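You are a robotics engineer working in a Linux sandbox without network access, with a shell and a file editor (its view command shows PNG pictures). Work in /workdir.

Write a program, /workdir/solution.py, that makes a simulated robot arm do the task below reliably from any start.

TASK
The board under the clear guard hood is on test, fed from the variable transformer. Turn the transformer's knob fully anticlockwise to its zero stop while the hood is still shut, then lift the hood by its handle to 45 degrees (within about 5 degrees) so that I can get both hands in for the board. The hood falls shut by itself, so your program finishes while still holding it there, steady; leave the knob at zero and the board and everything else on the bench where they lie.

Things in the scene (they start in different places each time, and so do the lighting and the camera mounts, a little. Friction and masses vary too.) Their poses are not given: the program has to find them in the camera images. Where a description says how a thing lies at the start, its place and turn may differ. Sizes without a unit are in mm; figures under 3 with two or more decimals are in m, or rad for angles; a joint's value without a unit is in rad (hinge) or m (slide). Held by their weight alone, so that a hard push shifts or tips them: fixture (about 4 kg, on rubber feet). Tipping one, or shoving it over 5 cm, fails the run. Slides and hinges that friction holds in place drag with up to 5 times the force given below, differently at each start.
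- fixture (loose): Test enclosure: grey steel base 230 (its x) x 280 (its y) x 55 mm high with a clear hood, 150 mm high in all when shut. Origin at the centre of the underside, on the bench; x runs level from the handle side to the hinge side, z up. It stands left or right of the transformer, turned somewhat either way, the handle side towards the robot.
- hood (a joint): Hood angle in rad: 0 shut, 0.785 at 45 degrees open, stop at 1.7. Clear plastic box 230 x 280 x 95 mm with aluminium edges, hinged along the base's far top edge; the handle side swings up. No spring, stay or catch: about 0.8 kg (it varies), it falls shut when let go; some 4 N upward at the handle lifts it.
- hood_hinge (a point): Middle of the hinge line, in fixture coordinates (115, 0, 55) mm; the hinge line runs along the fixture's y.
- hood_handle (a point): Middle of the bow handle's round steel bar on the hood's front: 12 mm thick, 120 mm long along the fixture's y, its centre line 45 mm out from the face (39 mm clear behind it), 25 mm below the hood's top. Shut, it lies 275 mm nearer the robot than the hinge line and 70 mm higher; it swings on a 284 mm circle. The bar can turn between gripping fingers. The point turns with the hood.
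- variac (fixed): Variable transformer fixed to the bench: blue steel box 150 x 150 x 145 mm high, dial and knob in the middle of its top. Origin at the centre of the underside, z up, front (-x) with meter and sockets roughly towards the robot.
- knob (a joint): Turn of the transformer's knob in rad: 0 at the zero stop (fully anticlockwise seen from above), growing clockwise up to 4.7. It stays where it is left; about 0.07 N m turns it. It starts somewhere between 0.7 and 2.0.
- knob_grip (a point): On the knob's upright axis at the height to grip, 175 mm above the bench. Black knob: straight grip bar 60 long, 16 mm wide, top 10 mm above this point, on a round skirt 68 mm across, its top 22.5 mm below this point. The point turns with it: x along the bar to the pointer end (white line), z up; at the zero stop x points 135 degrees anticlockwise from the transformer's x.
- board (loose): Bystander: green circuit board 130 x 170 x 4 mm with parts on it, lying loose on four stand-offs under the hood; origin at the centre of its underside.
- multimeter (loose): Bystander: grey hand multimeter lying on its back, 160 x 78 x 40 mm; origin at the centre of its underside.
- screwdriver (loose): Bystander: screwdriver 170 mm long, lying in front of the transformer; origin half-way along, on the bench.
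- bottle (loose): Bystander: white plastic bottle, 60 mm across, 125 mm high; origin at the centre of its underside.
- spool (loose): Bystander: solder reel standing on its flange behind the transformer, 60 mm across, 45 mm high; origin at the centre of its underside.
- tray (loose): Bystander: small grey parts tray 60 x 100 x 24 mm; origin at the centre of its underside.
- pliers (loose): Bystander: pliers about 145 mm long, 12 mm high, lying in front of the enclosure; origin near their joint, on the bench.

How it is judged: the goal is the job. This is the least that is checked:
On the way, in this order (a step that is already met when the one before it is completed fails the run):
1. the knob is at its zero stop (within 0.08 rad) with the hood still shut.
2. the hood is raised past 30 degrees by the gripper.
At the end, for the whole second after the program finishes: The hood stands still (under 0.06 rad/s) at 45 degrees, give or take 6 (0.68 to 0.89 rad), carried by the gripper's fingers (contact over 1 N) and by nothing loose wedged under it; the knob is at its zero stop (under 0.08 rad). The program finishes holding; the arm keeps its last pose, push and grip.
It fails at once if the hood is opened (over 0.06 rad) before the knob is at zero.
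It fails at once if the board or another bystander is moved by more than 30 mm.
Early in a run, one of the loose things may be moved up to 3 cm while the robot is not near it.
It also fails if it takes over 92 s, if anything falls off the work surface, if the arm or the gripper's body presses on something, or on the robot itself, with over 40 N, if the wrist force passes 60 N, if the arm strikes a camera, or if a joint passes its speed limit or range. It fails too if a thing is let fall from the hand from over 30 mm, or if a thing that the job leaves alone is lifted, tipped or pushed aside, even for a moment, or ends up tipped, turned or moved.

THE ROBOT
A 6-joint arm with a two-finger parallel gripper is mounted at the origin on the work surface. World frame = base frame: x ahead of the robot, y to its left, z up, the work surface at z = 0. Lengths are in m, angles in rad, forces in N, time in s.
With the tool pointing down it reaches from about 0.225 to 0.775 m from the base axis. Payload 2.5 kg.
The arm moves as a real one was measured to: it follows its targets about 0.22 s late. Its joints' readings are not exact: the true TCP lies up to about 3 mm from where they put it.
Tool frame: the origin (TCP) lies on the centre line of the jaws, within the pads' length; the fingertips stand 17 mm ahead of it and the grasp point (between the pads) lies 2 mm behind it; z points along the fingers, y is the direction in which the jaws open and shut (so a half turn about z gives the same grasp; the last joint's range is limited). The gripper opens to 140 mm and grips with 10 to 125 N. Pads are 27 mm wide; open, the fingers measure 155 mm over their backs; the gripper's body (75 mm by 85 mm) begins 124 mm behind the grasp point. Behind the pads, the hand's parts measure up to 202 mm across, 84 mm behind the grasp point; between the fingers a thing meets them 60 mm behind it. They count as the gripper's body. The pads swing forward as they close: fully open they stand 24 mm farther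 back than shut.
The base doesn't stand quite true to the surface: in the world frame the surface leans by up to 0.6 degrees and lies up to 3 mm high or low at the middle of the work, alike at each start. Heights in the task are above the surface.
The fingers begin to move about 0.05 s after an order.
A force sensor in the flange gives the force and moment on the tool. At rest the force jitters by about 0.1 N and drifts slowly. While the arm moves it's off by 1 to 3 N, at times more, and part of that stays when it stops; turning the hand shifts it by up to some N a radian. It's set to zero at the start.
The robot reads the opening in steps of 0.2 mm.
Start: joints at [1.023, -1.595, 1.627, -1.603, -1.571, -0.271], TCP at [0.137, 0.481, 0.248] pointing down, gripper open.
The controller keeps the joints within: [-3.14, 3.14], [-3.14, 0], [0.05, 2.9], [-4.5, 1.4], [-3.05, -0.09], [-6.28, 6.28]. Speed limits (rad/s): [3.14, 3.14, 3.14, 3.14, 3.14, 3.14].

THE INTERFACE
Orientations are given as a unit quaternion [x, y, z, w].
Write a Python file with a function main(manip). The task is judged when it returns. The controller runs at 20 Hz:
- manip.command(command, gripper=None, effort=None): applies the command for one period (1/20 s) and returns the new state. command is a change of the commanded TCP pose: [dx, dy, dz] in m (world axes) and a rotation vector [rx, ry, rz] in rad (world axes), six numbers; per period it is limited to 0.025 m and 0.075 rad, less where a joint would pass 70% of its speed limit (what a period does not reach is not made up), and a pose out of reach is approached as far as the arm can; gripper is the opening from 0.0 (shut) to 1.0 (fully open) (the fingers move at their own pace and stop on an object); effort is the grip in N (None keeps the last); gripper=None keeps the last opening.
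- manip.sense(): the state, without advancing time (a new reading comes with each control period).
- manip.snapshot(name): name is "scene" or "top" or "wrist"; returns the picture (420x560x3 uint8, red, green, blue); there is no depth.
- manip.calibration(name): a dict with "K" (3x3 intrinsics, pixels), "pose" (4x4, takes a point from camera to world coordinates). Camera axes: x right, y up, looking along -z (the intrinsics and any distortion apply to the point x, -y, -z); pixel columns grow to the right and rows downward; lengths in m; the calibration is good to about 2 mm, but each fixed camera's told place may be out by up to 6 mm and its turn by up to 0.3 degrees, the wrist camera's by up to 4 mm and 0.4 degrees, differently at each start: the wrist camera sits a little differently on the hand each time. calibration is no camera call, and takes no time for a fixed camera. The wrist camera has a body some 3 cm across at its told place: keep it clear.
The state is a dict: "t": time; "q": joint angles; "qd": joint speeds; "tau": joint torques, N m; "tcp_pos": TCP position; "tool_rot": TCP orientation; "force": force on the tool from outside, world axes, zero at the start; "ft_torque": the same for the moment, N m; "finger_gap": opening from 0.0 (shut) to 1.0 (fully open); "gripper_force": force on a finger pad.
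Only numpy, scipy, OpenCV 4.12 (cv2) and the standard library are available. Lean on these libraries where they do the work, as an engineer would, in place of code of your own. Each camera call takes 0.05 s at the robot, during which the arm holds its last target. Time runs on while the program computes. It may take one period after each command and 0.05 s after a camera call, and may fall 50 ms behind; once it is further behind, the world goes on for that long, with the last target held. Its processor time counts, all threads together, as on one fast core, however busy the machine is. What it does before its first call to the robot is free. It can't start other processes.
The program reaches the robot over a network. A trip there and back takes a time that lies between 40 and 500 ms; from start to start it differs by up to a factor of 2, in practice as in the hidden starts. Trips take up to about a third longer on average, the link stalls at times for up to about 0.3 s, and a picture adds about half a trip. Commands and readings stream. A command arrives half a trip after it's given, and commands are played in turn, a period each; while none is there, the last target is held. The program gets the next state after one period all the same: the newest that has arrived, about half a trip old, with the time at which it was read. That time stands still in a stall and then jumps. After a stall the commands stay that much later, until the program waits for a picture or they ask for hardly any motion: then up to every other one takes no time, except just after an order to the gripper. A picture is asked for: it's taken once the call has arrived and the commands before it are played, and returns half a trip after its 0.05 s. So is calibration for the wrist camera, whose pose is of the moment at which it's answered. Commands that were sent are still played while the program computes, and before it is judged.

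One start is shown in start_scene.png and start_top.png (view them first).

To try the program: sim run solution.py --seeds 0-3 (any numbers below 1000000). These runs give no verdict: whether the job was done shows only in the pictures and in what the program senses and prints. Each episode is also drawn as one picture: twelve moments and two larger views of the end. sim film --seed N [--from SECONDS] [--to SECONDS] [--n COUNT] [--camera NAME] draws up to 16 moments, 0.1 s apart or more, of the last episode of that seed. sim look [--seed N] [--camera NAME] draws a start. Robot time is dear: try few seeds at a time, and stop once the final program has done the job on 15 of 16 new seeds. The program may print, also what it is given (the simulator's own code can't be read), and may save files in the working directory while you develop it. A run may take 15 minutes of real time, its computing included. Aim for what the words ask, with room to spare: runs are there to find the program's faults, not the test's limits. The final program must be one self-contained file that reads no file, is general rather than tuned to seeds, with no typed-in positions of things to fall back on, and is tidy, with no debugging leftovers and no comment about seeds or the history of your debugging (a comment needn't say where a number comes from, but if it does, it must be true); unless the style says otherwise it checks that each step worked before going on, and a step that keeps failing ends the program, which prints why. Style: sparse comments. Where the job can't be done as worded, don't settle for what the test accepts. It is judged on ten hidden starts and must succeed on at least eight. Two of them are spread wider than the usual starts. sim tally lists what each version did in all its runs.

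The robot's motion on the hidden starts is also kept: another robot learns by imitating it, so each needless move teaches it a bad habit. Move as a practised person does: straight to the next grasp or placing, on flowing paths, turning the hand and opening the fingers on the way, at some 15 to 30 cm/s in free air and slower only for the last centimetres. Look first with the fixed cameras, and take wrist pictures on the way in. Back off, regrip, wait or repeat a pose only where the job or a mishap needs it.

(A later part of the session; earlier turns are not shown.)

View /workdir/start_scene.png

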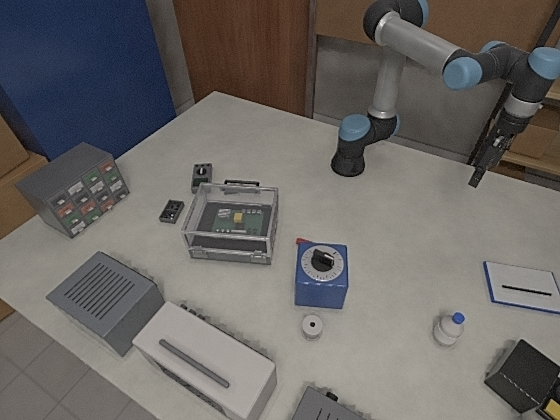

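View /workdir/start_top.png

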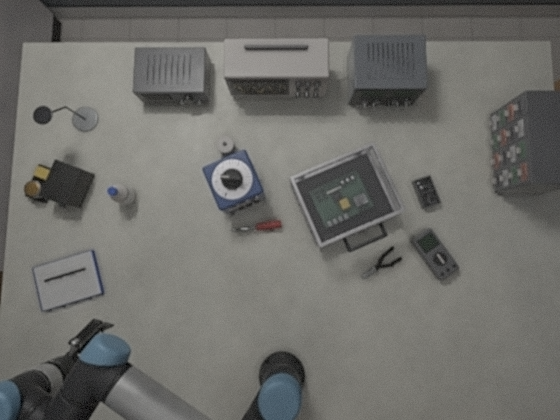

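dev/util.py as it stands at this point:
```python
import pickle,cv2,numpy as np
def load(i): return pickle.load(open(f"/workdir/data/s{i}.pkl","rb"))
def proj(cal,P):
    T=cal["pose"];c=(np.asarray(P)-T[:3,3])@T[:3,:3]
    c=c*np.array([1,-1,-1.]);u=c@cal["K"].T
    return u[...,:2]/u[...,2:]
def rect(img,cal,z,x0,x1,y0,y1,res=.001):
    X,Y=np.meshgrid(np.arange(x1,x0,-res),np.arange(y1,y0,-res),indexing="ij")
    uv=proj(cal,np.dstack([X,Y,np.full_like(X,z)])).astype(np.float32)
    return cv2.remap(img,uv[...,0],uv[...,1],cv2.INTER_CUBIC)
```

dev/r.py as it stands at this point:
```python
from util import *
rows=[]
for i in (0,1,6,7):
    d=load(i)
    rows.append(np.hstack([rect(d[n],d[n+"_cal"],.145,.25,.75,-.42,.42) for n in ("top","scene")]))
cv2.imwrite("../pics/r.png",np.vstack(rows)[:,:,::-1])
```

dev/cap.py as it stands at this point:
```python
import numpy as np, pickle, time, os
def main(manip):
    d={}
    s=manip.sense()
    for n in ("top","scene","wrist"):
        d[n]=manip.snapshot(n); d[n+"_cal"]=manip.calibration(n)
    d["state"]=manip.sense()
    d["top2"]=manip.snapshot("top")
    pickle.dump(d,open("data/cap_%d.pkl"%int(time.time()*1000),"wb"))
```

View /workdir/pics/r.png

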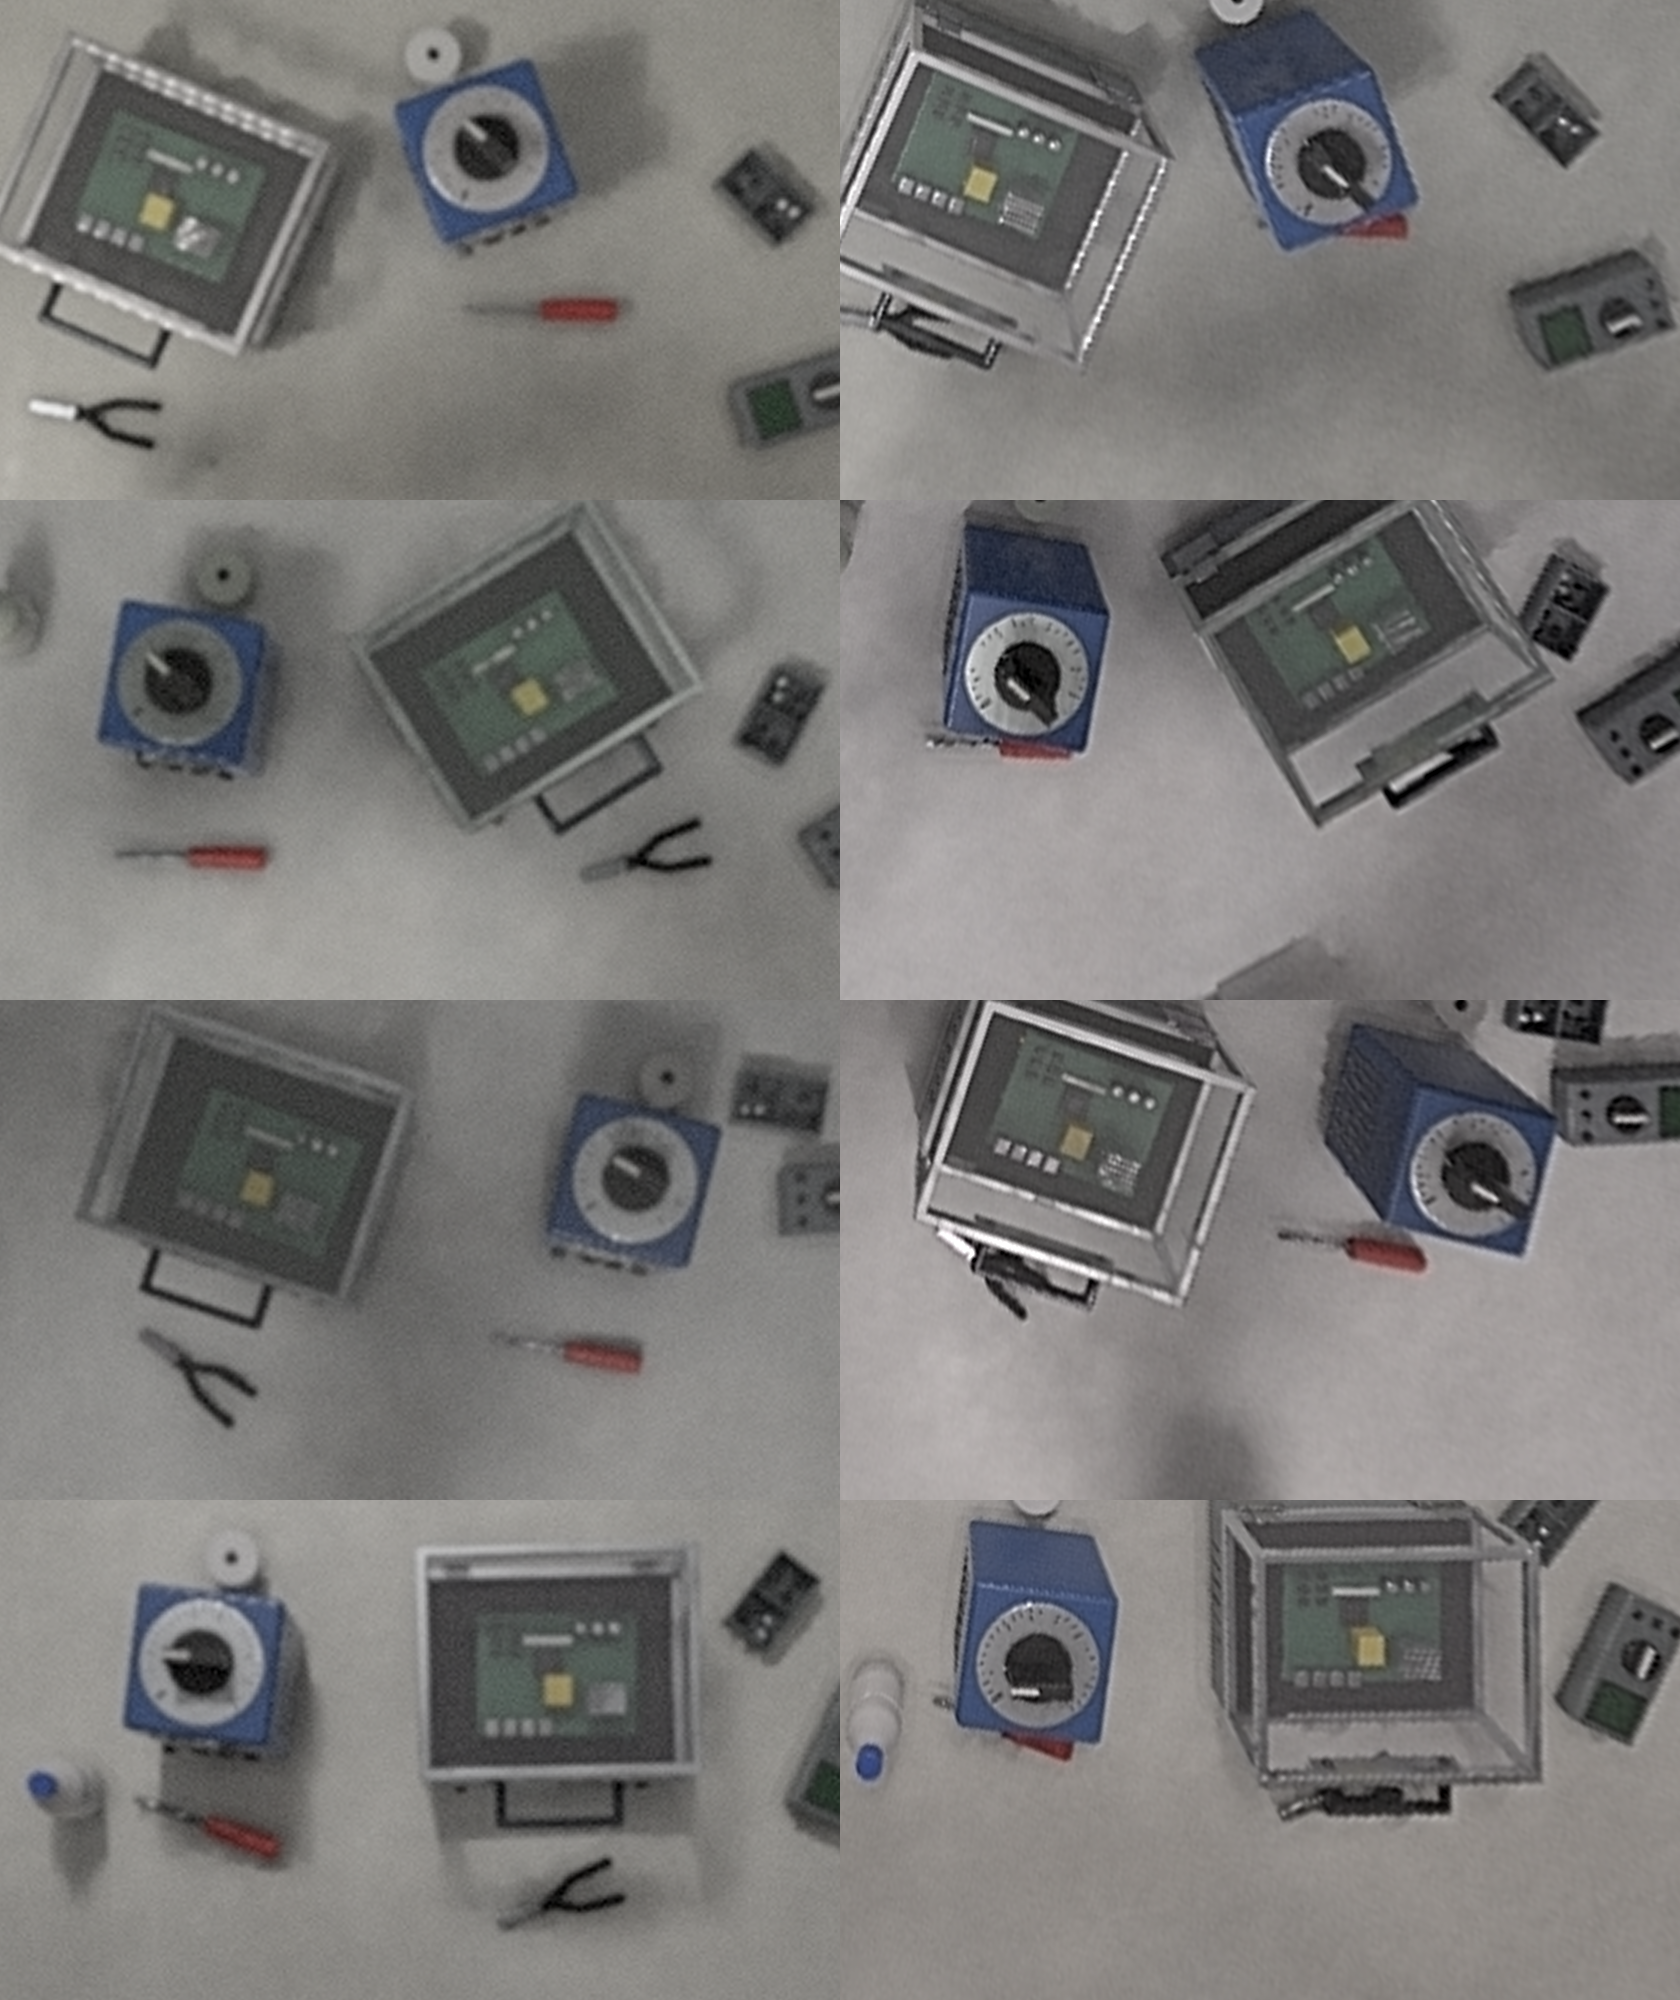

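```bash
cd /workdir/dev; cat > r.py <<'E'
from util import *
ims=[load(i)["wrist"] for i in range(12)]
cv2.imwrite("../pics/r.png",np.vstack([np.hstack(ims[i*3:i*3+3]) for i in range(4)])[:,:,::-1])
d=load(7)
cv2.imwrite("../pics/r2.png",np.hstack([rect(d["top"],d["top_cal"],z,.35,.75,-.3,.1,.0005) for z in (.055,.125)])[:,:,::-1])
E
python3 r.py
```

View /workdir/pics/r.png

View /workdir/pics/r2.png

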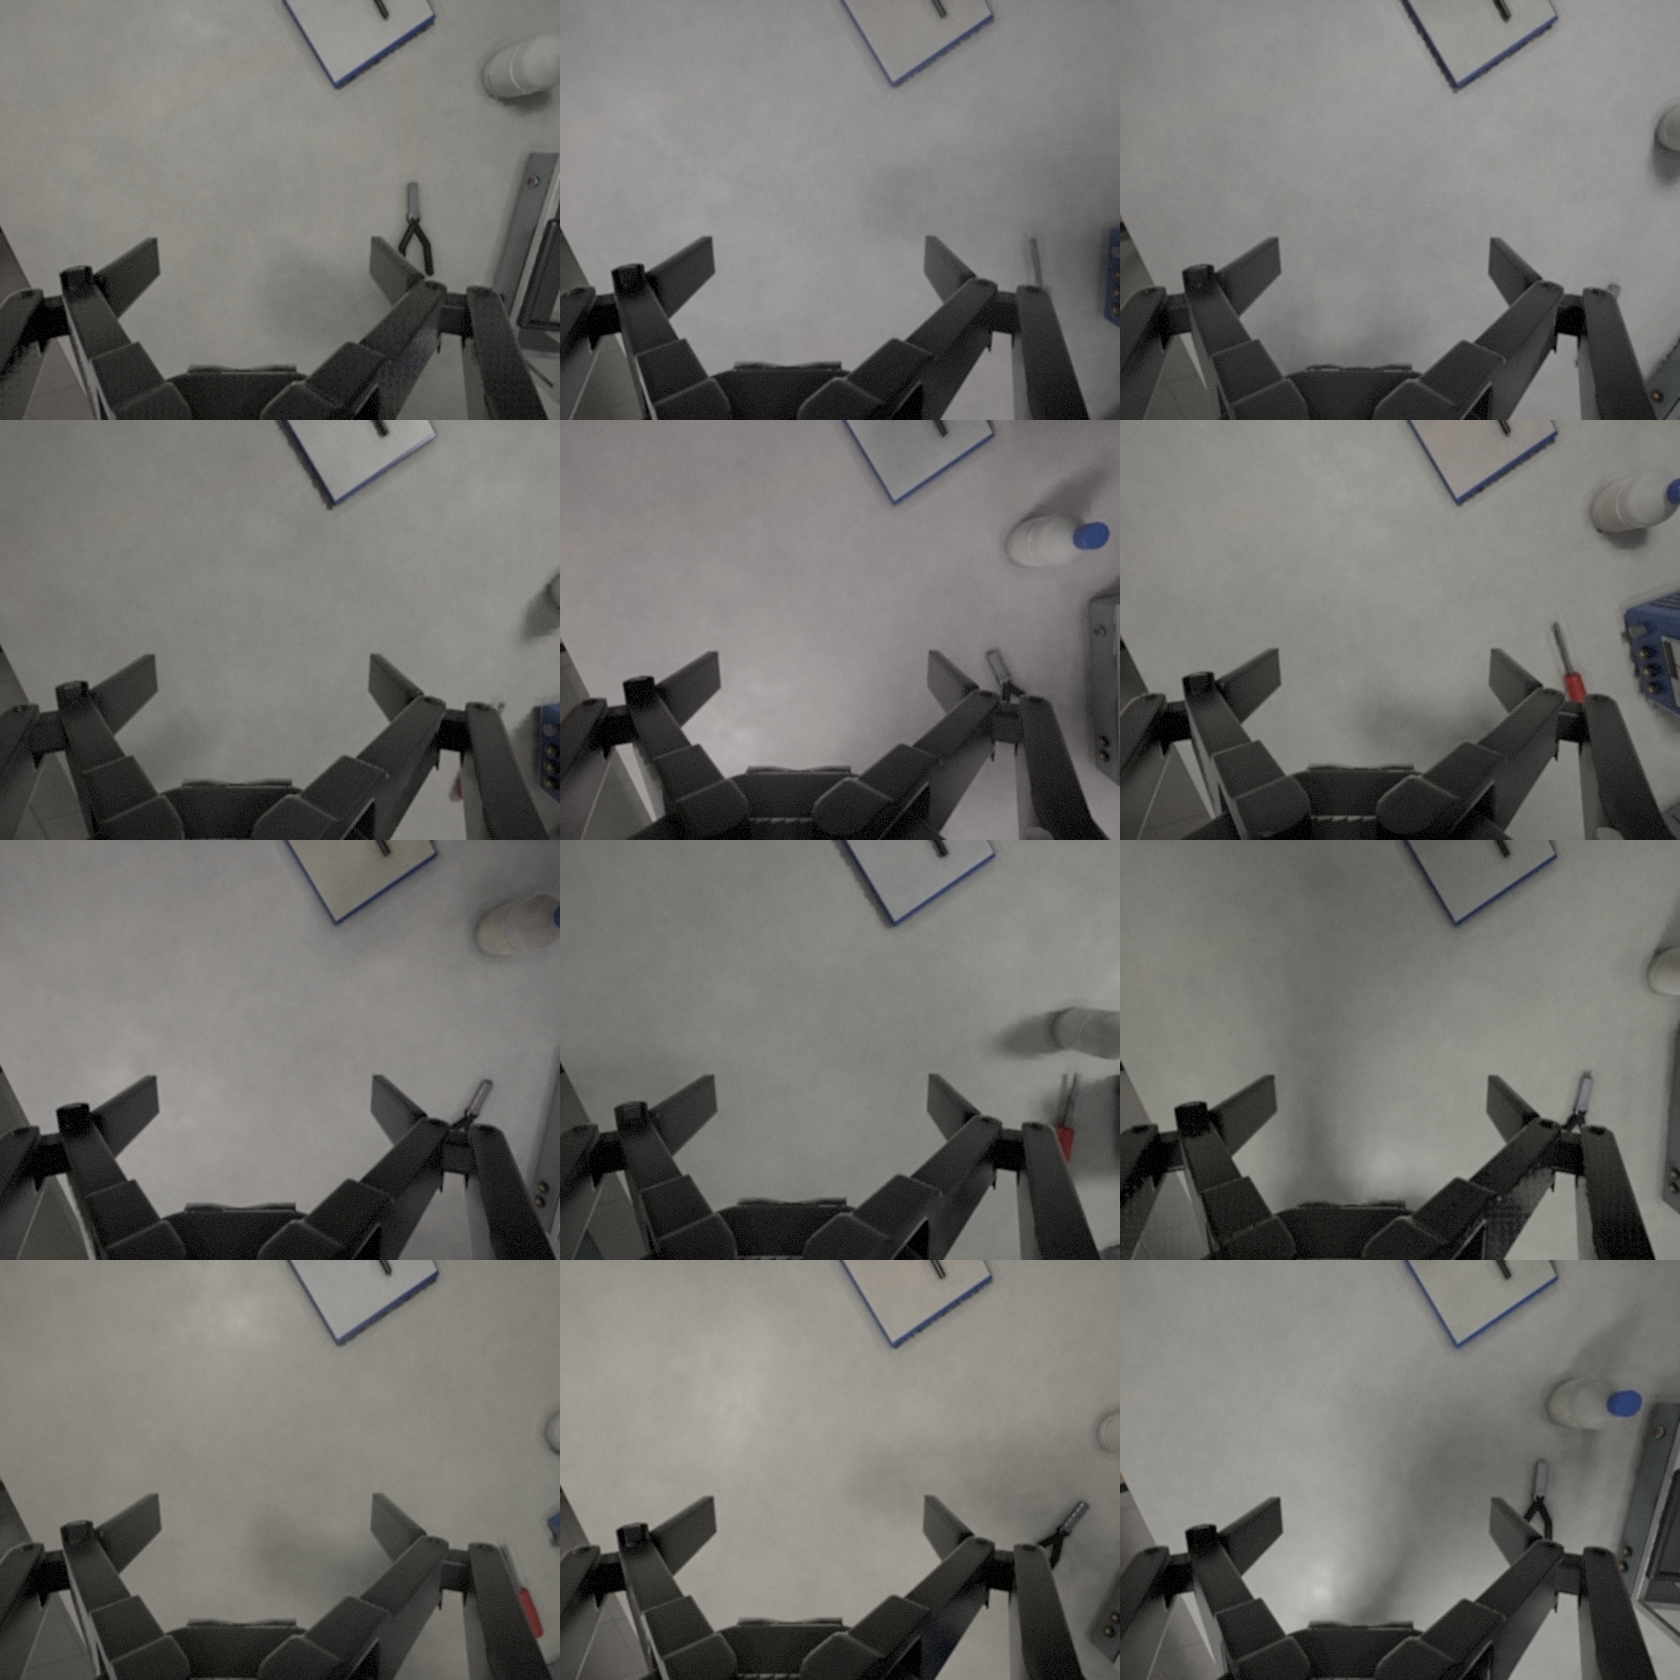

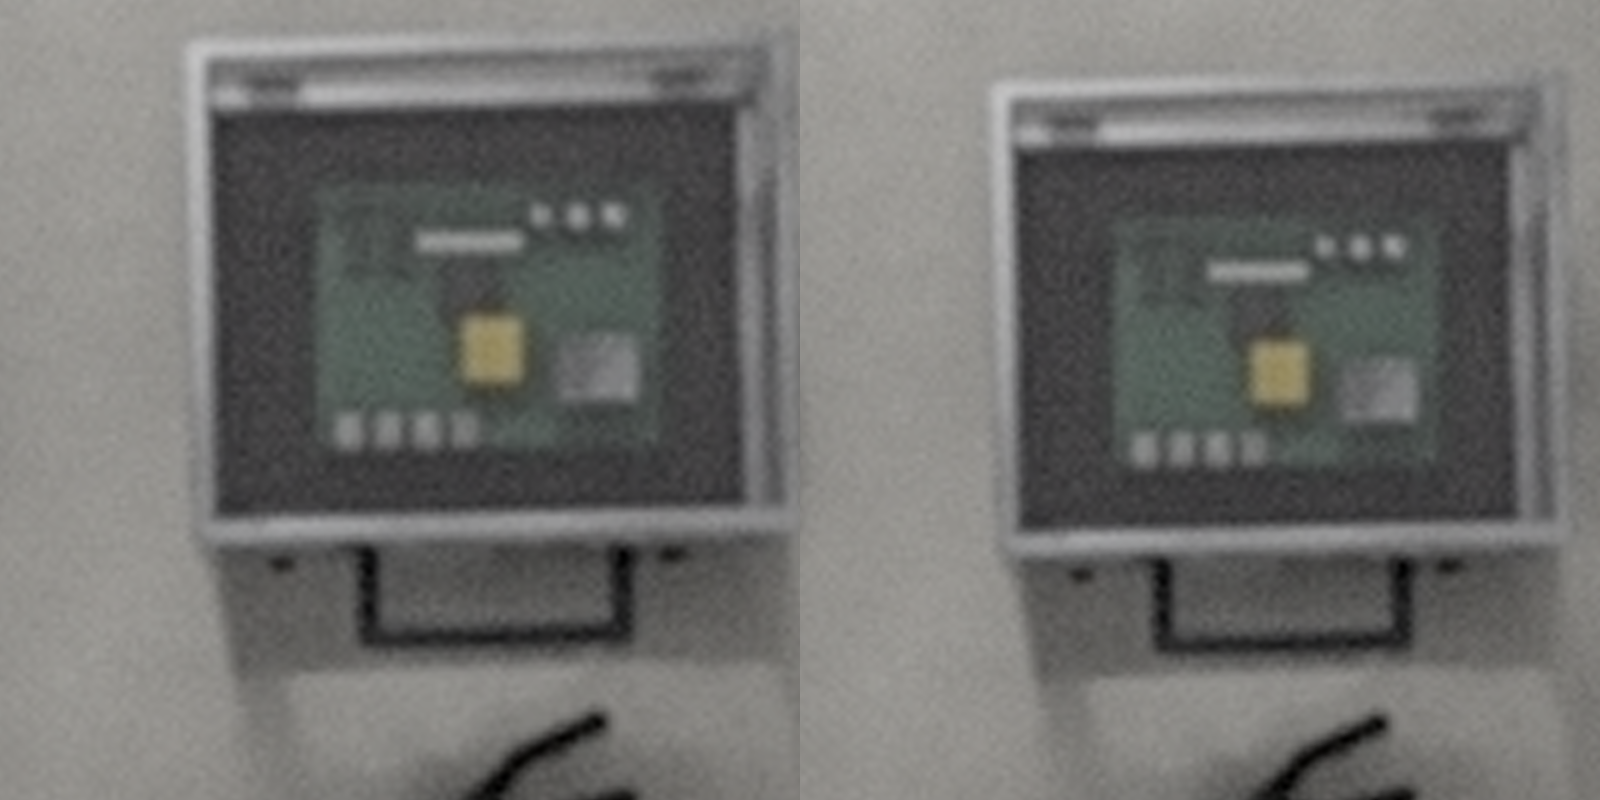

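```bash
cd /workdir/dev; cat > coarse.py <<'E'
import cv2, numpy as np
def rot2(a): return np.array([[np.cos(a),-np.sin(a)],[np.sin(a),np.cos(a)]])
class View:
    def __init__(s,image,K,pose):
        s.rgb=image.astype(np.float32)
        s.P=K@np.diag([1.,-1,-1])@np.linalg.inv(pose)[:3]
        r,g,b=cv2.split(s.rgb)
        tot=r+g+b+30
        s.light=np.log(tot); s.blue=(b-r)/tot; s.green=(g-np.maximum(r,b))/tot
    def plan(s,layer,xy,yaw,z,half,res):
        n=np.round(np.array(half)/res).astype(int)
        R=rot2(yaw)
        A=np.zeros((4,3)); A[:2,:2]=R*res; A[:2,2]=xy-R@(n*res); A[2:,2]=z,1
        return cv2.warpPerspective(layer,s.P@A,tuple(int(v) for v in 2*n+1),flags=cv2.INTER_LINEAR|cv2.WARP_INVERSE_MAP,borderMode=cv2.BORDER_REPLICATE)
def grid(half,res):
    n=np.round(np.array(half)/res).astype(int)
    return np.meshgrid(np.arange(-n[0],n[0]+1)*res,np.arange(-n[1],n[1]+1)*res)
def peak(m,res):
    _,v,_,loc=cv2.minMaxLoc(m)
    return v,(np.array(loc)-(np.array(m.shape[::-1])-1)/2)*res
C=np.array([.5,0.]);H=(.42,.65)
def variac(v):
    res=.004
    blue=np.clip(v.blue/.12,0,1)
    X,Y=grid((.1,.1),res);r=np.hypot(X,Y)
    t=((r>.064)&(r<.084)).astype(np.float32);t/=t.sum(); u=(r<.056).astype(np.float32);t-=u/u.sum()
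    s,xy=peak(cv2.matchTemplate(v.plan(blue,C,0,.145,H,res),t,cv2.TM_CCORR),res);xy=xy+C
    res=.002
    X,Y=grid((.09,.09),res);r=np.hypot(X,Y)
    t=((r>.062)&(np.maximum(abs(X),abs(Y))<.075)).astype(np.float32)
    best=(-9,)
    for yaw in np.radians(np.arange(-45,45,2)):
        sc,d=peak(cv2.matchTemplate(v.plan(blue,xy,yaw,.145,(.104,.104),res),t,cv2.TM_CCOEFF_NORMED),res)
        if sc>best[0]: best=(sc,xy+rot2(yaw)@d,yaw)
    _,xy,yaw=best
    ang=yaw+np.radians(np.arange(-30,150,2.))
    sc=[v.plan(v.light,xy+.016*np.array([np.cos(a),np.sin(a)]),a,.185,(.008,.002),.002).mean() for a in ang]
    return s,best,ang[np.argmax(sc)]
def fixture(v):
    res=.004
    g=cv2.blur(v.plan(np.clip(cv2.blur(v.green,(3,3))/.03,0,1),C,0,.075,H,res),(35,35))
    s,xy=peak(g,res);xy=xy+C
    res=.002
    X,Y=grid((.04,.08),res)
    best=(-9,)
    for yaw in np.radians(np.arange(-76,77,2)):
        c=xy+rot2(yaw)@[-.16,0]
        p=v.plan(v.light,c,yaw,.125,(.07,.11),res)
        k=6
        rx=np.clip(np.minimum(np.roll(p,k,1),np.roll(p,-k,1))-p,-.3,.4)
        ry=np.clip(np.minimum(np.roll(p,k,0),np.roll(p,-k,0))-p,-.3,.4)
        bar=cv2.blur(rx,(1,51)); leg=np.roll(cv2.blur(ry,(11,1)),-11,1)
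        m=(2*bar+np.roll(leg,30,0)+np.roll(leg,-30,0))/4
        sc,d=peak(m[38:-38,18:-18],res)
        if sc>best[0]: best=(sc,c+rot2(yaw)@d,yaw,d)
    return s,best
if __name__=="__main__":
    from util import *
    import time
    for i in range(12):
        d=load(i);t=time.time();v=View(d["top"],d["top_cal"]["K"],d["top_cal"]["pose"])
        a=variac(v);f=fixture(v)
        print(i,"%.2f %.2f"%(a[0],a[1][0]),a[1][1].round(3),np.degrees([a[1][2],a[2],a[1][2]+2.356-a[2]]).round(),"| %.2f %.2f"%(f[0],f[1][0]),f[1][1].round(3),np.degrees(f[1][2]).round(),f[1][3],round(time.time()-t,3))
E
python3 coarse.py
```

```text
0 0.77 0.93 [ 0.601 -0.066] [ 19.  49. 105.] | 0.53 0.40 [0.411 0.327] -26.0 [-0.002 -0.018] 0.059
1 0.76 0.89 [0.568 0.238] [-9. 51. 75.] | 0.71 0.40 [ 0.45  -0.192] 32.0 [ 0.    -0.004] 0.06
2 0.74 0.91 [ 0.505 -0.301] [-25.  19.  91.] | 0.47 0.40 [0.471 0.144] -44.0 [-0.008 -0.018] 0.054
3 0.74 0.89 [0.55  0.144] [-7. 35. 93.] | 0.58 0.40 [ 0.386 -0.214] 20.0 [ 0.    -0.012] 0.057
4 0.70 0.90 [ 0.514 -0.284] [-3. 33. 99.] | 0.57 0.40 [0.433 0.257] -8.0 [-0.004 -0.034] 0.054
5 0.73 0.86 [0.532 0.322] [ 5. 73. 67.] | 0.68 0.40 [ 0.428 -0.146] 22.0 [-0.014 -0.014] 0.052
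6 0.55 0.90 [ 0.571 -0.214] [-13.  59.  63.] | 0.44 0.40 [0.444 0.224] -22.0 [0. 0.] 0.051
7 0.71 0.88 [0.586 0.216] [-7. 83. 45.] | 0.32 0.40 [ 0.428 -0.144] 0.0 [ 0.    -0.016] 0.054
8 0.69 0.91 [ 0.591 -0.225] [-27.   9.  99.] | 0.63 0.40 [0.459 0.242] -14.0 [-0.002 -0.014] 0.053
9 0.75 0.90 [0.599 0.225] [ 19.  47. 107.] | 0.61 0.40 [ 0.481 -0.147] 20.0 [-0.006 -0.002] 0.052
10 0.76 0.92 [ 0.548 -0.2  ] [-3. 67. 65.] | 0.44 0.40 [0.494 0.195] -32.0 [-0.014 -0.02 ] 0.052
11 0.74 0.92 [ 0.538 -0.167] [-37.  39.  59.] | 0.57 0.40 [0.404 0.337] -24.0 [-0.002 -0.01 ] 0.053
```

```bash
cd /workdir/dev; sed '/^if __name__/,$d' coarse.py > exp1.py; cat >> exp1.py <<'E'
import pickle,time
def main(manip):
    d={"log":[],"pics":[]}
    s=manip.sense()
    d["top"]=manip.snapshot("top"); d["top_cal"]=c=manip.calibration("top")
    d["wrist"]=manip.snapshot("wrist"); d["wrist_cal"]=manip.calibration("wrist"); d["state"]=manip.sense()
    v=View(d["top"],c["K"],c["pose"])
    _,(_,kxy,vy),ka=variac(v); _,(_,hxy,fy,_)=fixture(v)
    d["coarse"]=(kxy,vy,ka,hxy,fy)
    cur=np.r_[s["tcp_pos"],2*np.arctan2(s["tool_rot"][1],s["tool_rot"][0])]
    def go(to,T,g):
        nonlocal cur
        a=cur.copy();n=int(T*20)
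        for i in range(1,n+1):
            u=i/n;p=a+(to-a)*(10*u**3-15*u**4+6*u**5);e=p-cur
            st=manip.command([*e[:3],0,0,e[3]],gripper=g);cur=p;d["log"].append((p,g,st))
    def pic(name):
        b=manip.sense();im=manip.snapshot("wrist");a=manip.sense()
        d["pics"].append(dict(name=name,img=im,before=b,after=a))
    def still(name,g):
        go(cur.copy(),.5,g);pic(name);d["pics"][-1]["cal"]=manip.calibration("wrist")
    go(np.r_[kxy,.30,ka],2.8,.5)
    go(np.r_[kxy,.25,ka],.5,.5);pic("kmove");still("k",.5)
    go(np.r_[hxy,.25,fy+np.pi/2],2.6,.5);still("h1",.5)
    go(np.r_[hxy,.20,fy+np.pi/2],.6,.3);still("h2",.3)
    pickle.dump(d,open("data/cap_%d.pkl"%int(time.time()*1000),"wb"))
E
cd ..; for s in 0 1 6 7; do sim run dev/exp1.py --seeds $s-$s; mv data/cap_1*.pkl data/e$s.pkl; done
cat > dev/v.py <<'E'
from util import *
rows=[]
for i in (0,1,6,7):
    d=pickle.load(open(f"../data/e{i}.pkl","rb"))
    rows.append(np.hstack([p["img"] for p in d["pics"][1:]]))
    print([(p["before"]["t"],p["after"]["t"]) for p in d["pics"]])
cv2.imwrite("../pics/r.png",np.vstack(rows)[:,:,::-1])
np.set_printoptions(suppress=True,linewidth=200)
for p,g,s in d["log"][:85]: print(s["t"],p.round(4),s["tcp_pos"].round(4),round(s["finger_gap"],3),s["force"].round(1),s["ft_torque"].round(3))
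E
cd dev; python3 v.py
```

View /workdir/pics/r.png

```text
seed 0: ran (10.25 s, 0.05 s of it while the program computed)
  peaks (forces smoothed over 0.04 s; joint_speed as a share of its limit): {'wrist_N': 0.9, 'joint_speed': 0.34}
seed 0 drawn, picture: /workdir/pics/film_13_0.png
1 run
seed 1: ran (10.27 s, 0.06 s of it while the program computed)
  peaks (forces smoothed over 0.04 s; joint_speed as a share of its limit): {'wrist_N': 0.9, 'joint_speed': 0.48}
seed 1 drawn, picture: /workdir/pics/film_14_1.png
1 run
seed 6: ran (10.2 s, 0.05 s of it while the program computed)
  peaks (forces smoothed over 0.04 s; joint_speed as a share of its limit): {'wrist_N': 0.89, 'joint_speed': 0.42}
seed 6 drawn, picture: /workdir/pics/film_15_6.png
1 run
seed 7: ran (10.42 s, 0.06 s of it while the program computed)
  peaks (forces smoothed over 0.04 s; joint_speed as a share of its limit): {'wrist_N': 0.9, 'joint_speed': 0.23}
seed 7 drawn, picture: /workdir/pics/film_16_7.png
1 run
[(3.6083, 3.7333), (4.225, 4.35), (7.4917, 7.6167), (8.7583, 8.8917)]
[(3.625, 3.7417), (4.2417, 4.3667), (7.5167, 7.6333), (8.7833, 8.9083)]
[(3.6, 3.7167), (4.2167, 4.3333), (7.475, 7.5917), (8.7333, 8.85)]
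[(3.6583, 3.8), (4.3, 4.4417), (7.6, 7.7417), (8.9, 9.0417)]
0.4083 [0.1367 0.481  0.2482 1.294 ] [0.1366 0.481  0.2482] 1.0 [0.1 0.  0.2] [ 0.003 -0.     0.003]
0.4583 [0.1368 0.4809 0.2482 1.2941] [0.1366 0.481  0.2482] 1.0 [-0.1 -0.  -0. ] [-0.004  0.004 -0.003]
0.5083 [0.1373 0.4806 0.2483 1.2942] [0.1366 0.481  0.2482] 0.943 [ 0.   0.  -0.4] [ 0.019 -0.008 -0.009]
0.5583 [0.1381 0.4801 0.2484 1.2945] [0.1367 0.481  0.2482] 0.856 [ 0.1  0.2 -0.3] [ 0.016 -0.002 -0.001]
0.6083 [0.1394 0.4793 0.2485 1.295 ] [0.1367 0.4809 0.2482] 0.766 [-0.1  0.2 -0.3] [0.013 0.008 0.002]
0.6583 [0.1413 0.4782 0.2487 1.2956] [0.1369 0.4808 0.2482] 0.676 [-0.1  0.1 -0.1] [0.014 0.003 0.001]
0.7083 [0.1439 0.4767 0.249  1.2965] [0.1372 0.4807 0.2483] 0.588 [-0.2  0.7  0.1] [0.035 0.019 0.002]
0.7583 [0.1471 0.4748 0.2494 1.2976] [0.1378 0.4803 0.2483] 0.508 [-0.4  0.8  0.1] [0.028 0.035 0.   ]
0.8083 [0.1511 0.4725 0.2499 1.299 ] [0.1387 0.4798 0.2484] 0.5 [-0.4  0.4 -0.1] [0.035 0.033 0.001]
0.8583 [0.1559 0.4697 0.2504 1.3006] [0.1401 0.4789 0.2486] 0.5 [-0.6  0.7 -0. ] [ 0.034  0.034 -0.   ]
0.9083 [0.1614 0.4664 0.2511 1.3025] [0.1419 0.4778 0.2488] 0.5 [-0.6  0.7 -0.2] [0.043 0.049 0.002]
0.9583 [0.1679 0.4626 0.2518 1.3048] [0.1444 0.4764 0.2491] 0.5 [-0.5  0.2  0.2] [0.039 0.052 0.002]
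1.0083 [0.1751 0.4583 0.2526 1.3072] [0.1475 0.4746 0.2495] 0.5 [-0.6 -0.2  0.2] [0.041 0.056 0.002]
1.0583 [0.1832 0.4536 0.2536 1.31  ] [0.1514 0.4724 0.2499] 0.5 [-0.3  0.3 -0.1] [ 0.04   0.056 -0.005]
1.1083 [0.192  0.4484 0.2546 1.3131] [0.1559 0.4697 0.2504] 0.5 [-0.4  0.4 -0.3] [0.025 0.057 0.006]
1.1583 [0.2017 0.4427 0.2557 1.3164] [0.1613 0.4667 0.251 ] 0.5 [-0.1  0.8 -0.5] [ 0.047  0.071 -0.006]
1.2083 [0.2121 0.4365 0.2569 1.32  ] [0.1674 0.4631 0.2517] 0.5 [-0.2  0.1 -0.4] [ 0.04   0.07  -0.002]
1.2583 [0.2232 0.43   0.2582 1.3238] [0.1743 0.4592 0.2525] 0.5 [-0.9  0.9  0.6] [0.055 0.085 0.01 ]
1.3083 [0.2349 0.4231 0.2595 1.3278] [0.182  0.4547 0.2534] 0.5 [-1.1  0.5  0.6] [0.053 0.067 0.001]
1.3583 [0.2473 0.4158 0.261  1.3321] [0.1905 0.4498 0.2544] 0.5 [-2.   0.1 -0.2] [0.039 0.079 0.013]
1.4083 [0.2603 0.4081 0.2625 1.3366] [0.1998 0.4445 0.2555] 0.5 [-0.7  0.2 -0.9] [ 0.03   0.071 -0.   ]
1.4583 [0.2738 0.4002 0.264  1.3412] [0.2098 0.4387 0.2566] 0.5 [0.3 1.  0.2] [0.037 0.068 0.001]
1.5083 [0.2877 0.392  0.2656 1.346 ] [0.2206 0.4326 0.2579] 0.5 [-0.5  1.   0.4] [ 0.033  0.066 -0.   ]
1.5583 [0.302  0.3836 0.2673 1.3509] [0.232  0.426  0.2592] 0.5 [-0.5 -0.4  0.1] [0.034 0.055 0.006]
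1.6083 [0.3165 0.375  0.2689 1.3559] [0.244  0.4191 0.2605] 0.5 [-0.8  0.2  0.2] [ 0.045  0.056 -0.006]
1.6583 [0.3313 0.3663 0.2706 1.361 ] [0.2566 0.4118 0.262 ] 0.5 [-2.2 -0.2  0.7] [0.021 0.062 0.008]
1.7083 [0.3463 0.3575 0.2724 1.3661] [0.2696 0.4043 0.2635] 0.5 [-0.7  0.2 -0.1] [0.026 0.045 0.014]
1.7583 [0.3613 0.3486 0.2741 1.3713] [0.2832 0.3964 0.265 ] 0.5 [ 0.1 -1.2  0.7] [0.03  0.036 0.006]
1.8083 [0.3764 0.3398 0.2758 1.3765] [0.2971 0.3884 0.2666] 0.5 [ 0.1 -0.9  0.3] [0.034 0.026 0.006]
1.8583 [0.3913 0.3309 0.2776 1.3816] [0.3113 0.3801 0.2683] 0.5 [-1.1 -0.3  0.3] [ 0.035  0.019 -0.003]
1.9083 [0.4061 0.3222 0.2793 1.3867] [0.3258 0.3717 0.27  ] 0.5 [ 0.4  0.5 -1. ] [ 0.017  0.025 -0.001]
1.9583 [0.4207 0.3136 0.2809 1.3917] [0.3404 0.3631 0.2717] 0.5 [ 0.4  0.9 -1. ] [0.    0.034 0.009]
2.0083 [0.435  0.3052 0.2826 1.3967] [0.3552 0.3545 0.2735] 0.5 [ 0.7 -0.3  0. ] [0.014 0.016 0.008]
2.0583 [0.4489 0.297  0.2842 1.4014] [0.37   0.3458 0.2752] 0.5 [ 0.4  0.7 -0.7] [0.014 0.015 0.007]
2.1083 [0.4623 0.2891 0.2857 1.4061] [0.3847 0.3371 0.2769] 0.5 [ 0.1 -0.1 -0.1] [0.013 0.001 0.001]
2.1583 [0.4753 0.2815 0.2872 1.4105] [0.3993 0.3285 0.2787] 0.5 [ 0.2  0.2 -1.3] [ 0.006 -0.011 -0.001]
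2.2083 [0.4877 0.2742 0.2887 1.4148] [0.4138 0.32   0.2804] 0.5 [-0.9  0.5 -0.9] [-0.004 -0.019 -0.002]
2.2583 [0.4995 0.2672 0.29   1.4189] [0.4279 0.3116 0.282 ] 0.5 [-0.9  1.  -0.4] [ 0.003 -0.022 -0.004]
2.3083 [0.5106 0.2607 0.2913 1.4227] [0.4418 0.3033 0.2836] 0.5 [-0.3  1.  -0.3] [-0.02  -0.033 -0.004]
2.3583 [0.521  0.2546 0.2925 1.4263] [0.4552 0.2953 0.2852] 0.5 [-0.   1.1 -0.3] [-0.003 -0.026  0.001]
2.4083 [0.5306 0.2489 0.2936 1.4296] [0.4682 0.2876 0.2867] 0.5 [-0.2  1.9 -0.3] [-0.006 -0.025  0.011]
2.4583 [0.5395 0.2436 0.2946 1.4326] [0.4806 0.2801 0.2882] 0.5 [0.2 1.  0.8] [-0.003 -0.039 -0.004]
2.5083 [0.5476 0.2389 0.2956 1.4354] [0.4925 0.273  0.2895] 0.5 [-0.1  0.3 -0.2] [-0.018 -0.026  0.004]
2.5583 [0.5548 0.2346 0.2964 1.4379] [0.5037 0.2662 0.2908] 0.5 [-1.1  0.3  0.6] [-0.029 -0.038  0.011]
2.6083 [0.5612 0.2309 0.2971 1.4401] [0.5143 0.2598 0.292 ] 0.5 [-0.1  0.4  0.8] [-0.01  -0.034  0.004]
2.6583 [0.5668 0.2276 0.2978 1.442 ] [0.5241 0.2539 0.2931] 0.5 [-0.8  0.   0.4] [-0.022 -0.038  0.001]
2.7083 [0.5716 0.2248 0.2983 1.4437] [0.5332 0.2484 0.2941] 0.5 [0.6 0.1 0.5] [-0.015 -0.052 -0.009]
2.7583 [0.5756 0.2224 0.2988 1.445 ] [0.5415 0.2433 0.2951] 0.5 [ 0.5 -0.3 -0.3] [-0.03  -0.054  0.003]
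2.8083 [0.5788 0.2205 0.2992 1.4461] [0.5491 0.2387 0.2959] 0.5 [-0.3 -0.1 -0.5] [-0.039 -0.048  0.007]
2.8583 [0.5813 0.219  0.2995 1.447 ] [0.5558 0.2346 0.2967] 0.5 [-0.2  0.4  0.1] [-0.023 -0.046  0.006]
2.9083 [0.5832 0.2179 0.2997 1.4477] [0.5617 0.231  0.2973] 0.5 [-0.5  0.4 -0.4] [-0.028 -0.059 -0.002]
2.9583 [0.5845 0.2171 0.2998 1.4481] [0.5669 0.2279 0.2978] 0.5 [-0.1 -0.  -0.2] [-0.025 -0.044  0.003]
3.0083 [0.5854 0.2166 0.2999 1.4484] [0.5713 0.2252 0.2983] 0.5 [-0.2 -0.3  0.1] [-0.025 -0.043  0.007]
3.0583 [0.5858 0.2164 0.3    1.4486] [0.575  0.223  0.2987] 0.5 [-0.  -0.  -0.5] [-0.033 -0.035  0.008]
3.1083 [0.586  0.2163 0.3    1.4486] [0.5779 0.2212 0.2991] 0.5 [ 0.1 -0.2 -0.2] [-0.036 -0.035 -0.003]
3.1583 [0.586  0.2162 0.3    1.4486] [0.5803 0.2197 0.2993] 0.5 [-0.3  0.2 -0.5] [-0.03  -0.026  0.003]
3.2083 [0.586  0.2162 0.2996 1.4486] [0.5821 0.2186 0.2995] 0.5 [ 0.2 -0.1 -0. ] [-0.022 -0.036  0.002]
3.2583 [0.586  0.2162 0.2971 1.4486] [0.5834 0.2178 0.2996] 0.5 [-0.2 -0.1 -0. ] [-0.    -0.025  0.004]
3.3083 [0.586  0.2162 0.2918 1.4486] [0.5843 0.2173 0.2997] 0.5 [-0.3  0.6  0.3] [ 0.003 -0.019 -0.002]
3.3583 [0.586  0.2162 0.2841 1.4486] [0.5849 0.2169 0.2997] 0.5 [-0.5  0.5  0.3] [0.001 0.006 0.001]
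3.4083 [0.586  0.2162 0.275  1.4486] [0.5853 0.2167 0.299 ] 0.5 [-0.6  0.4  1. ] [-0.006 -0.008 -0.004]
3.4583 [0.586  0.2162 0.2659 1.4486] [0.5856 0.2165 0.2972] 0.5 [-0.6  0.5  1. ] [0.007 0.003 0.004]
3.5083 [0.586  0.2162 0.2582 1.4486] [0.5859 0.2165 0.294 ] 0.5 [-0.5  0.1  1.6] [0.005 0.005 0.006]
3.5583 [0.586  0.2162 0.2529 1.4486] [0.5861 0.2164 0.2892] 0.5 [-0.7  1.8  0.7] [ 0.024  0.013 -0.003]
3.6083 [0.586  0.2162 0.2504 1.4486] [0.5862 0.2164 0.283 ] 0.5 [-0.6  0.4  0.2] [0.009 0.006 0.006]
3.6583 [0.586  0.2162 0.25   1.4486] [0.5863 0.2163 0.2762] 0.5 [-0.5  0.5  0.1] [ 0.006  0.006 -0.009]
3.85 [0.586  0.2162 0.25   1.4486] [0.5861 0.2163 0.2567] 0.5 [-0.5  0.4  0. ] [0.015 0.003 0.001]
3.9 [0.586  0.2162 0.25   1.4486] [0.586  0.2162 0.2544] 0.5 [-0.7  0.6  0.5] [ 0.015  0.011 -0.   ]
3.95 [0.586  0.2162 0.25   1.4486] [0.586  0.2162 0.2528] 0.5 [-0.5  0.2  0.4] [0.015 0.021 0.001]
4.0 [0.586  0.2162 0.25   1.4486] [0.586  0.2162 0.2519] 0.5 [0.  0.5 0.3] [ 0.02   0.004 -0.005]
4.05 [0.586  0.2162 0.25   1.4486] [0.586  0.2162 0.2512] 0.5 [-0.2  0.6 -0.1] [ 0.015  0.004 -0.007]
4.1 [0.586  0.2162 0.25   1.4486] [0.586  0.2162 0.2508] 0.5 [-0.4  0.6  0.3] [0.023 0.009 0.002]
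4.15 [0.586  0.2162 0.25   1.4486] [0.586  0.2162 0.2505] 0.5 [-0.6  0.5  0.3] [ 0.015  0.009 -0.001]
4.2 [0.586  0.2162 0.25   1.4486] [0.586  0.2162 0.2503] 0.5 [-0.4  0.2  0.6] [0.015 0.009 0.007]
4.25 [0.586  0.2162 0.25   1.4486] [0.586  0.2162 0.2502] 0.5 [-0.5  0.2  0.2] [0.009 0.011 0.008]
4.3 [0.586  0.2162 0.25   1.4486] [0.586  0.2162 0.2501] 0.5 [-0.8  0.3  0.3] [0.018 0.009 0.005]
4.55 [0.586  0.2162 0.25   1.4486] [0.586  0.2162 0.25  ] 0.5 [-0.3  0.4  0.4] [ 0.009  0.004 -0.006]
4.6 [0.5859 0.2161 0.25   1.4487] [0.586  0.2162 0.25  ] 0.5 [-0.3  0.2  0.4] [0.014 0.006 0.002]
4.65 [0.5857 0.2156 0.25   1.4488] [0.586  0.2162 0.25  ] 0.5 [-0.4  0.2  0.4] [ 0.011  0.011 -0.001]
4.7 [0.5854 0.2148 0.25   1.4491] [0.586  0.2162 0.25  ] 0.5 [-0.3  0.3  0.4] [ 0.02   0.002 -0.001]
4.75 [0.5848 0.2135 0.25   1.4496] [0.586  0.2162 0.25  ] 0.5 [-0.3  0.4  0.4] [ 0.018  0.009 -0.007]
4.8 [0.584  0.2116 0.25   1.4502] [0.5859 0.216  0.25  ] 0.5 [-0.6  0.4  0.8] [0.027 0.006 0.011]
4.85 [0.5829 0.2091 0.25   1.451 ] [0.5858 0.2157 0.25  ] 0.5 [-0.1  0.8  0.6] [ 0.044 -0.005  0.001]
4.9 [0.5815 0.206  0.25   1.4521] [0.5855 0.2151 0.25  ] 0.5 [-0.3  0.4  0.5] [ 0.047 -0.003 -0.005]
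4.95 [0.5798 0.2021 0.25   1.4534] [0.5851 0.2142 0.25  ] 0.5 [0.  0.7 0.3] [ 0.048 -0.006  0.001]
```

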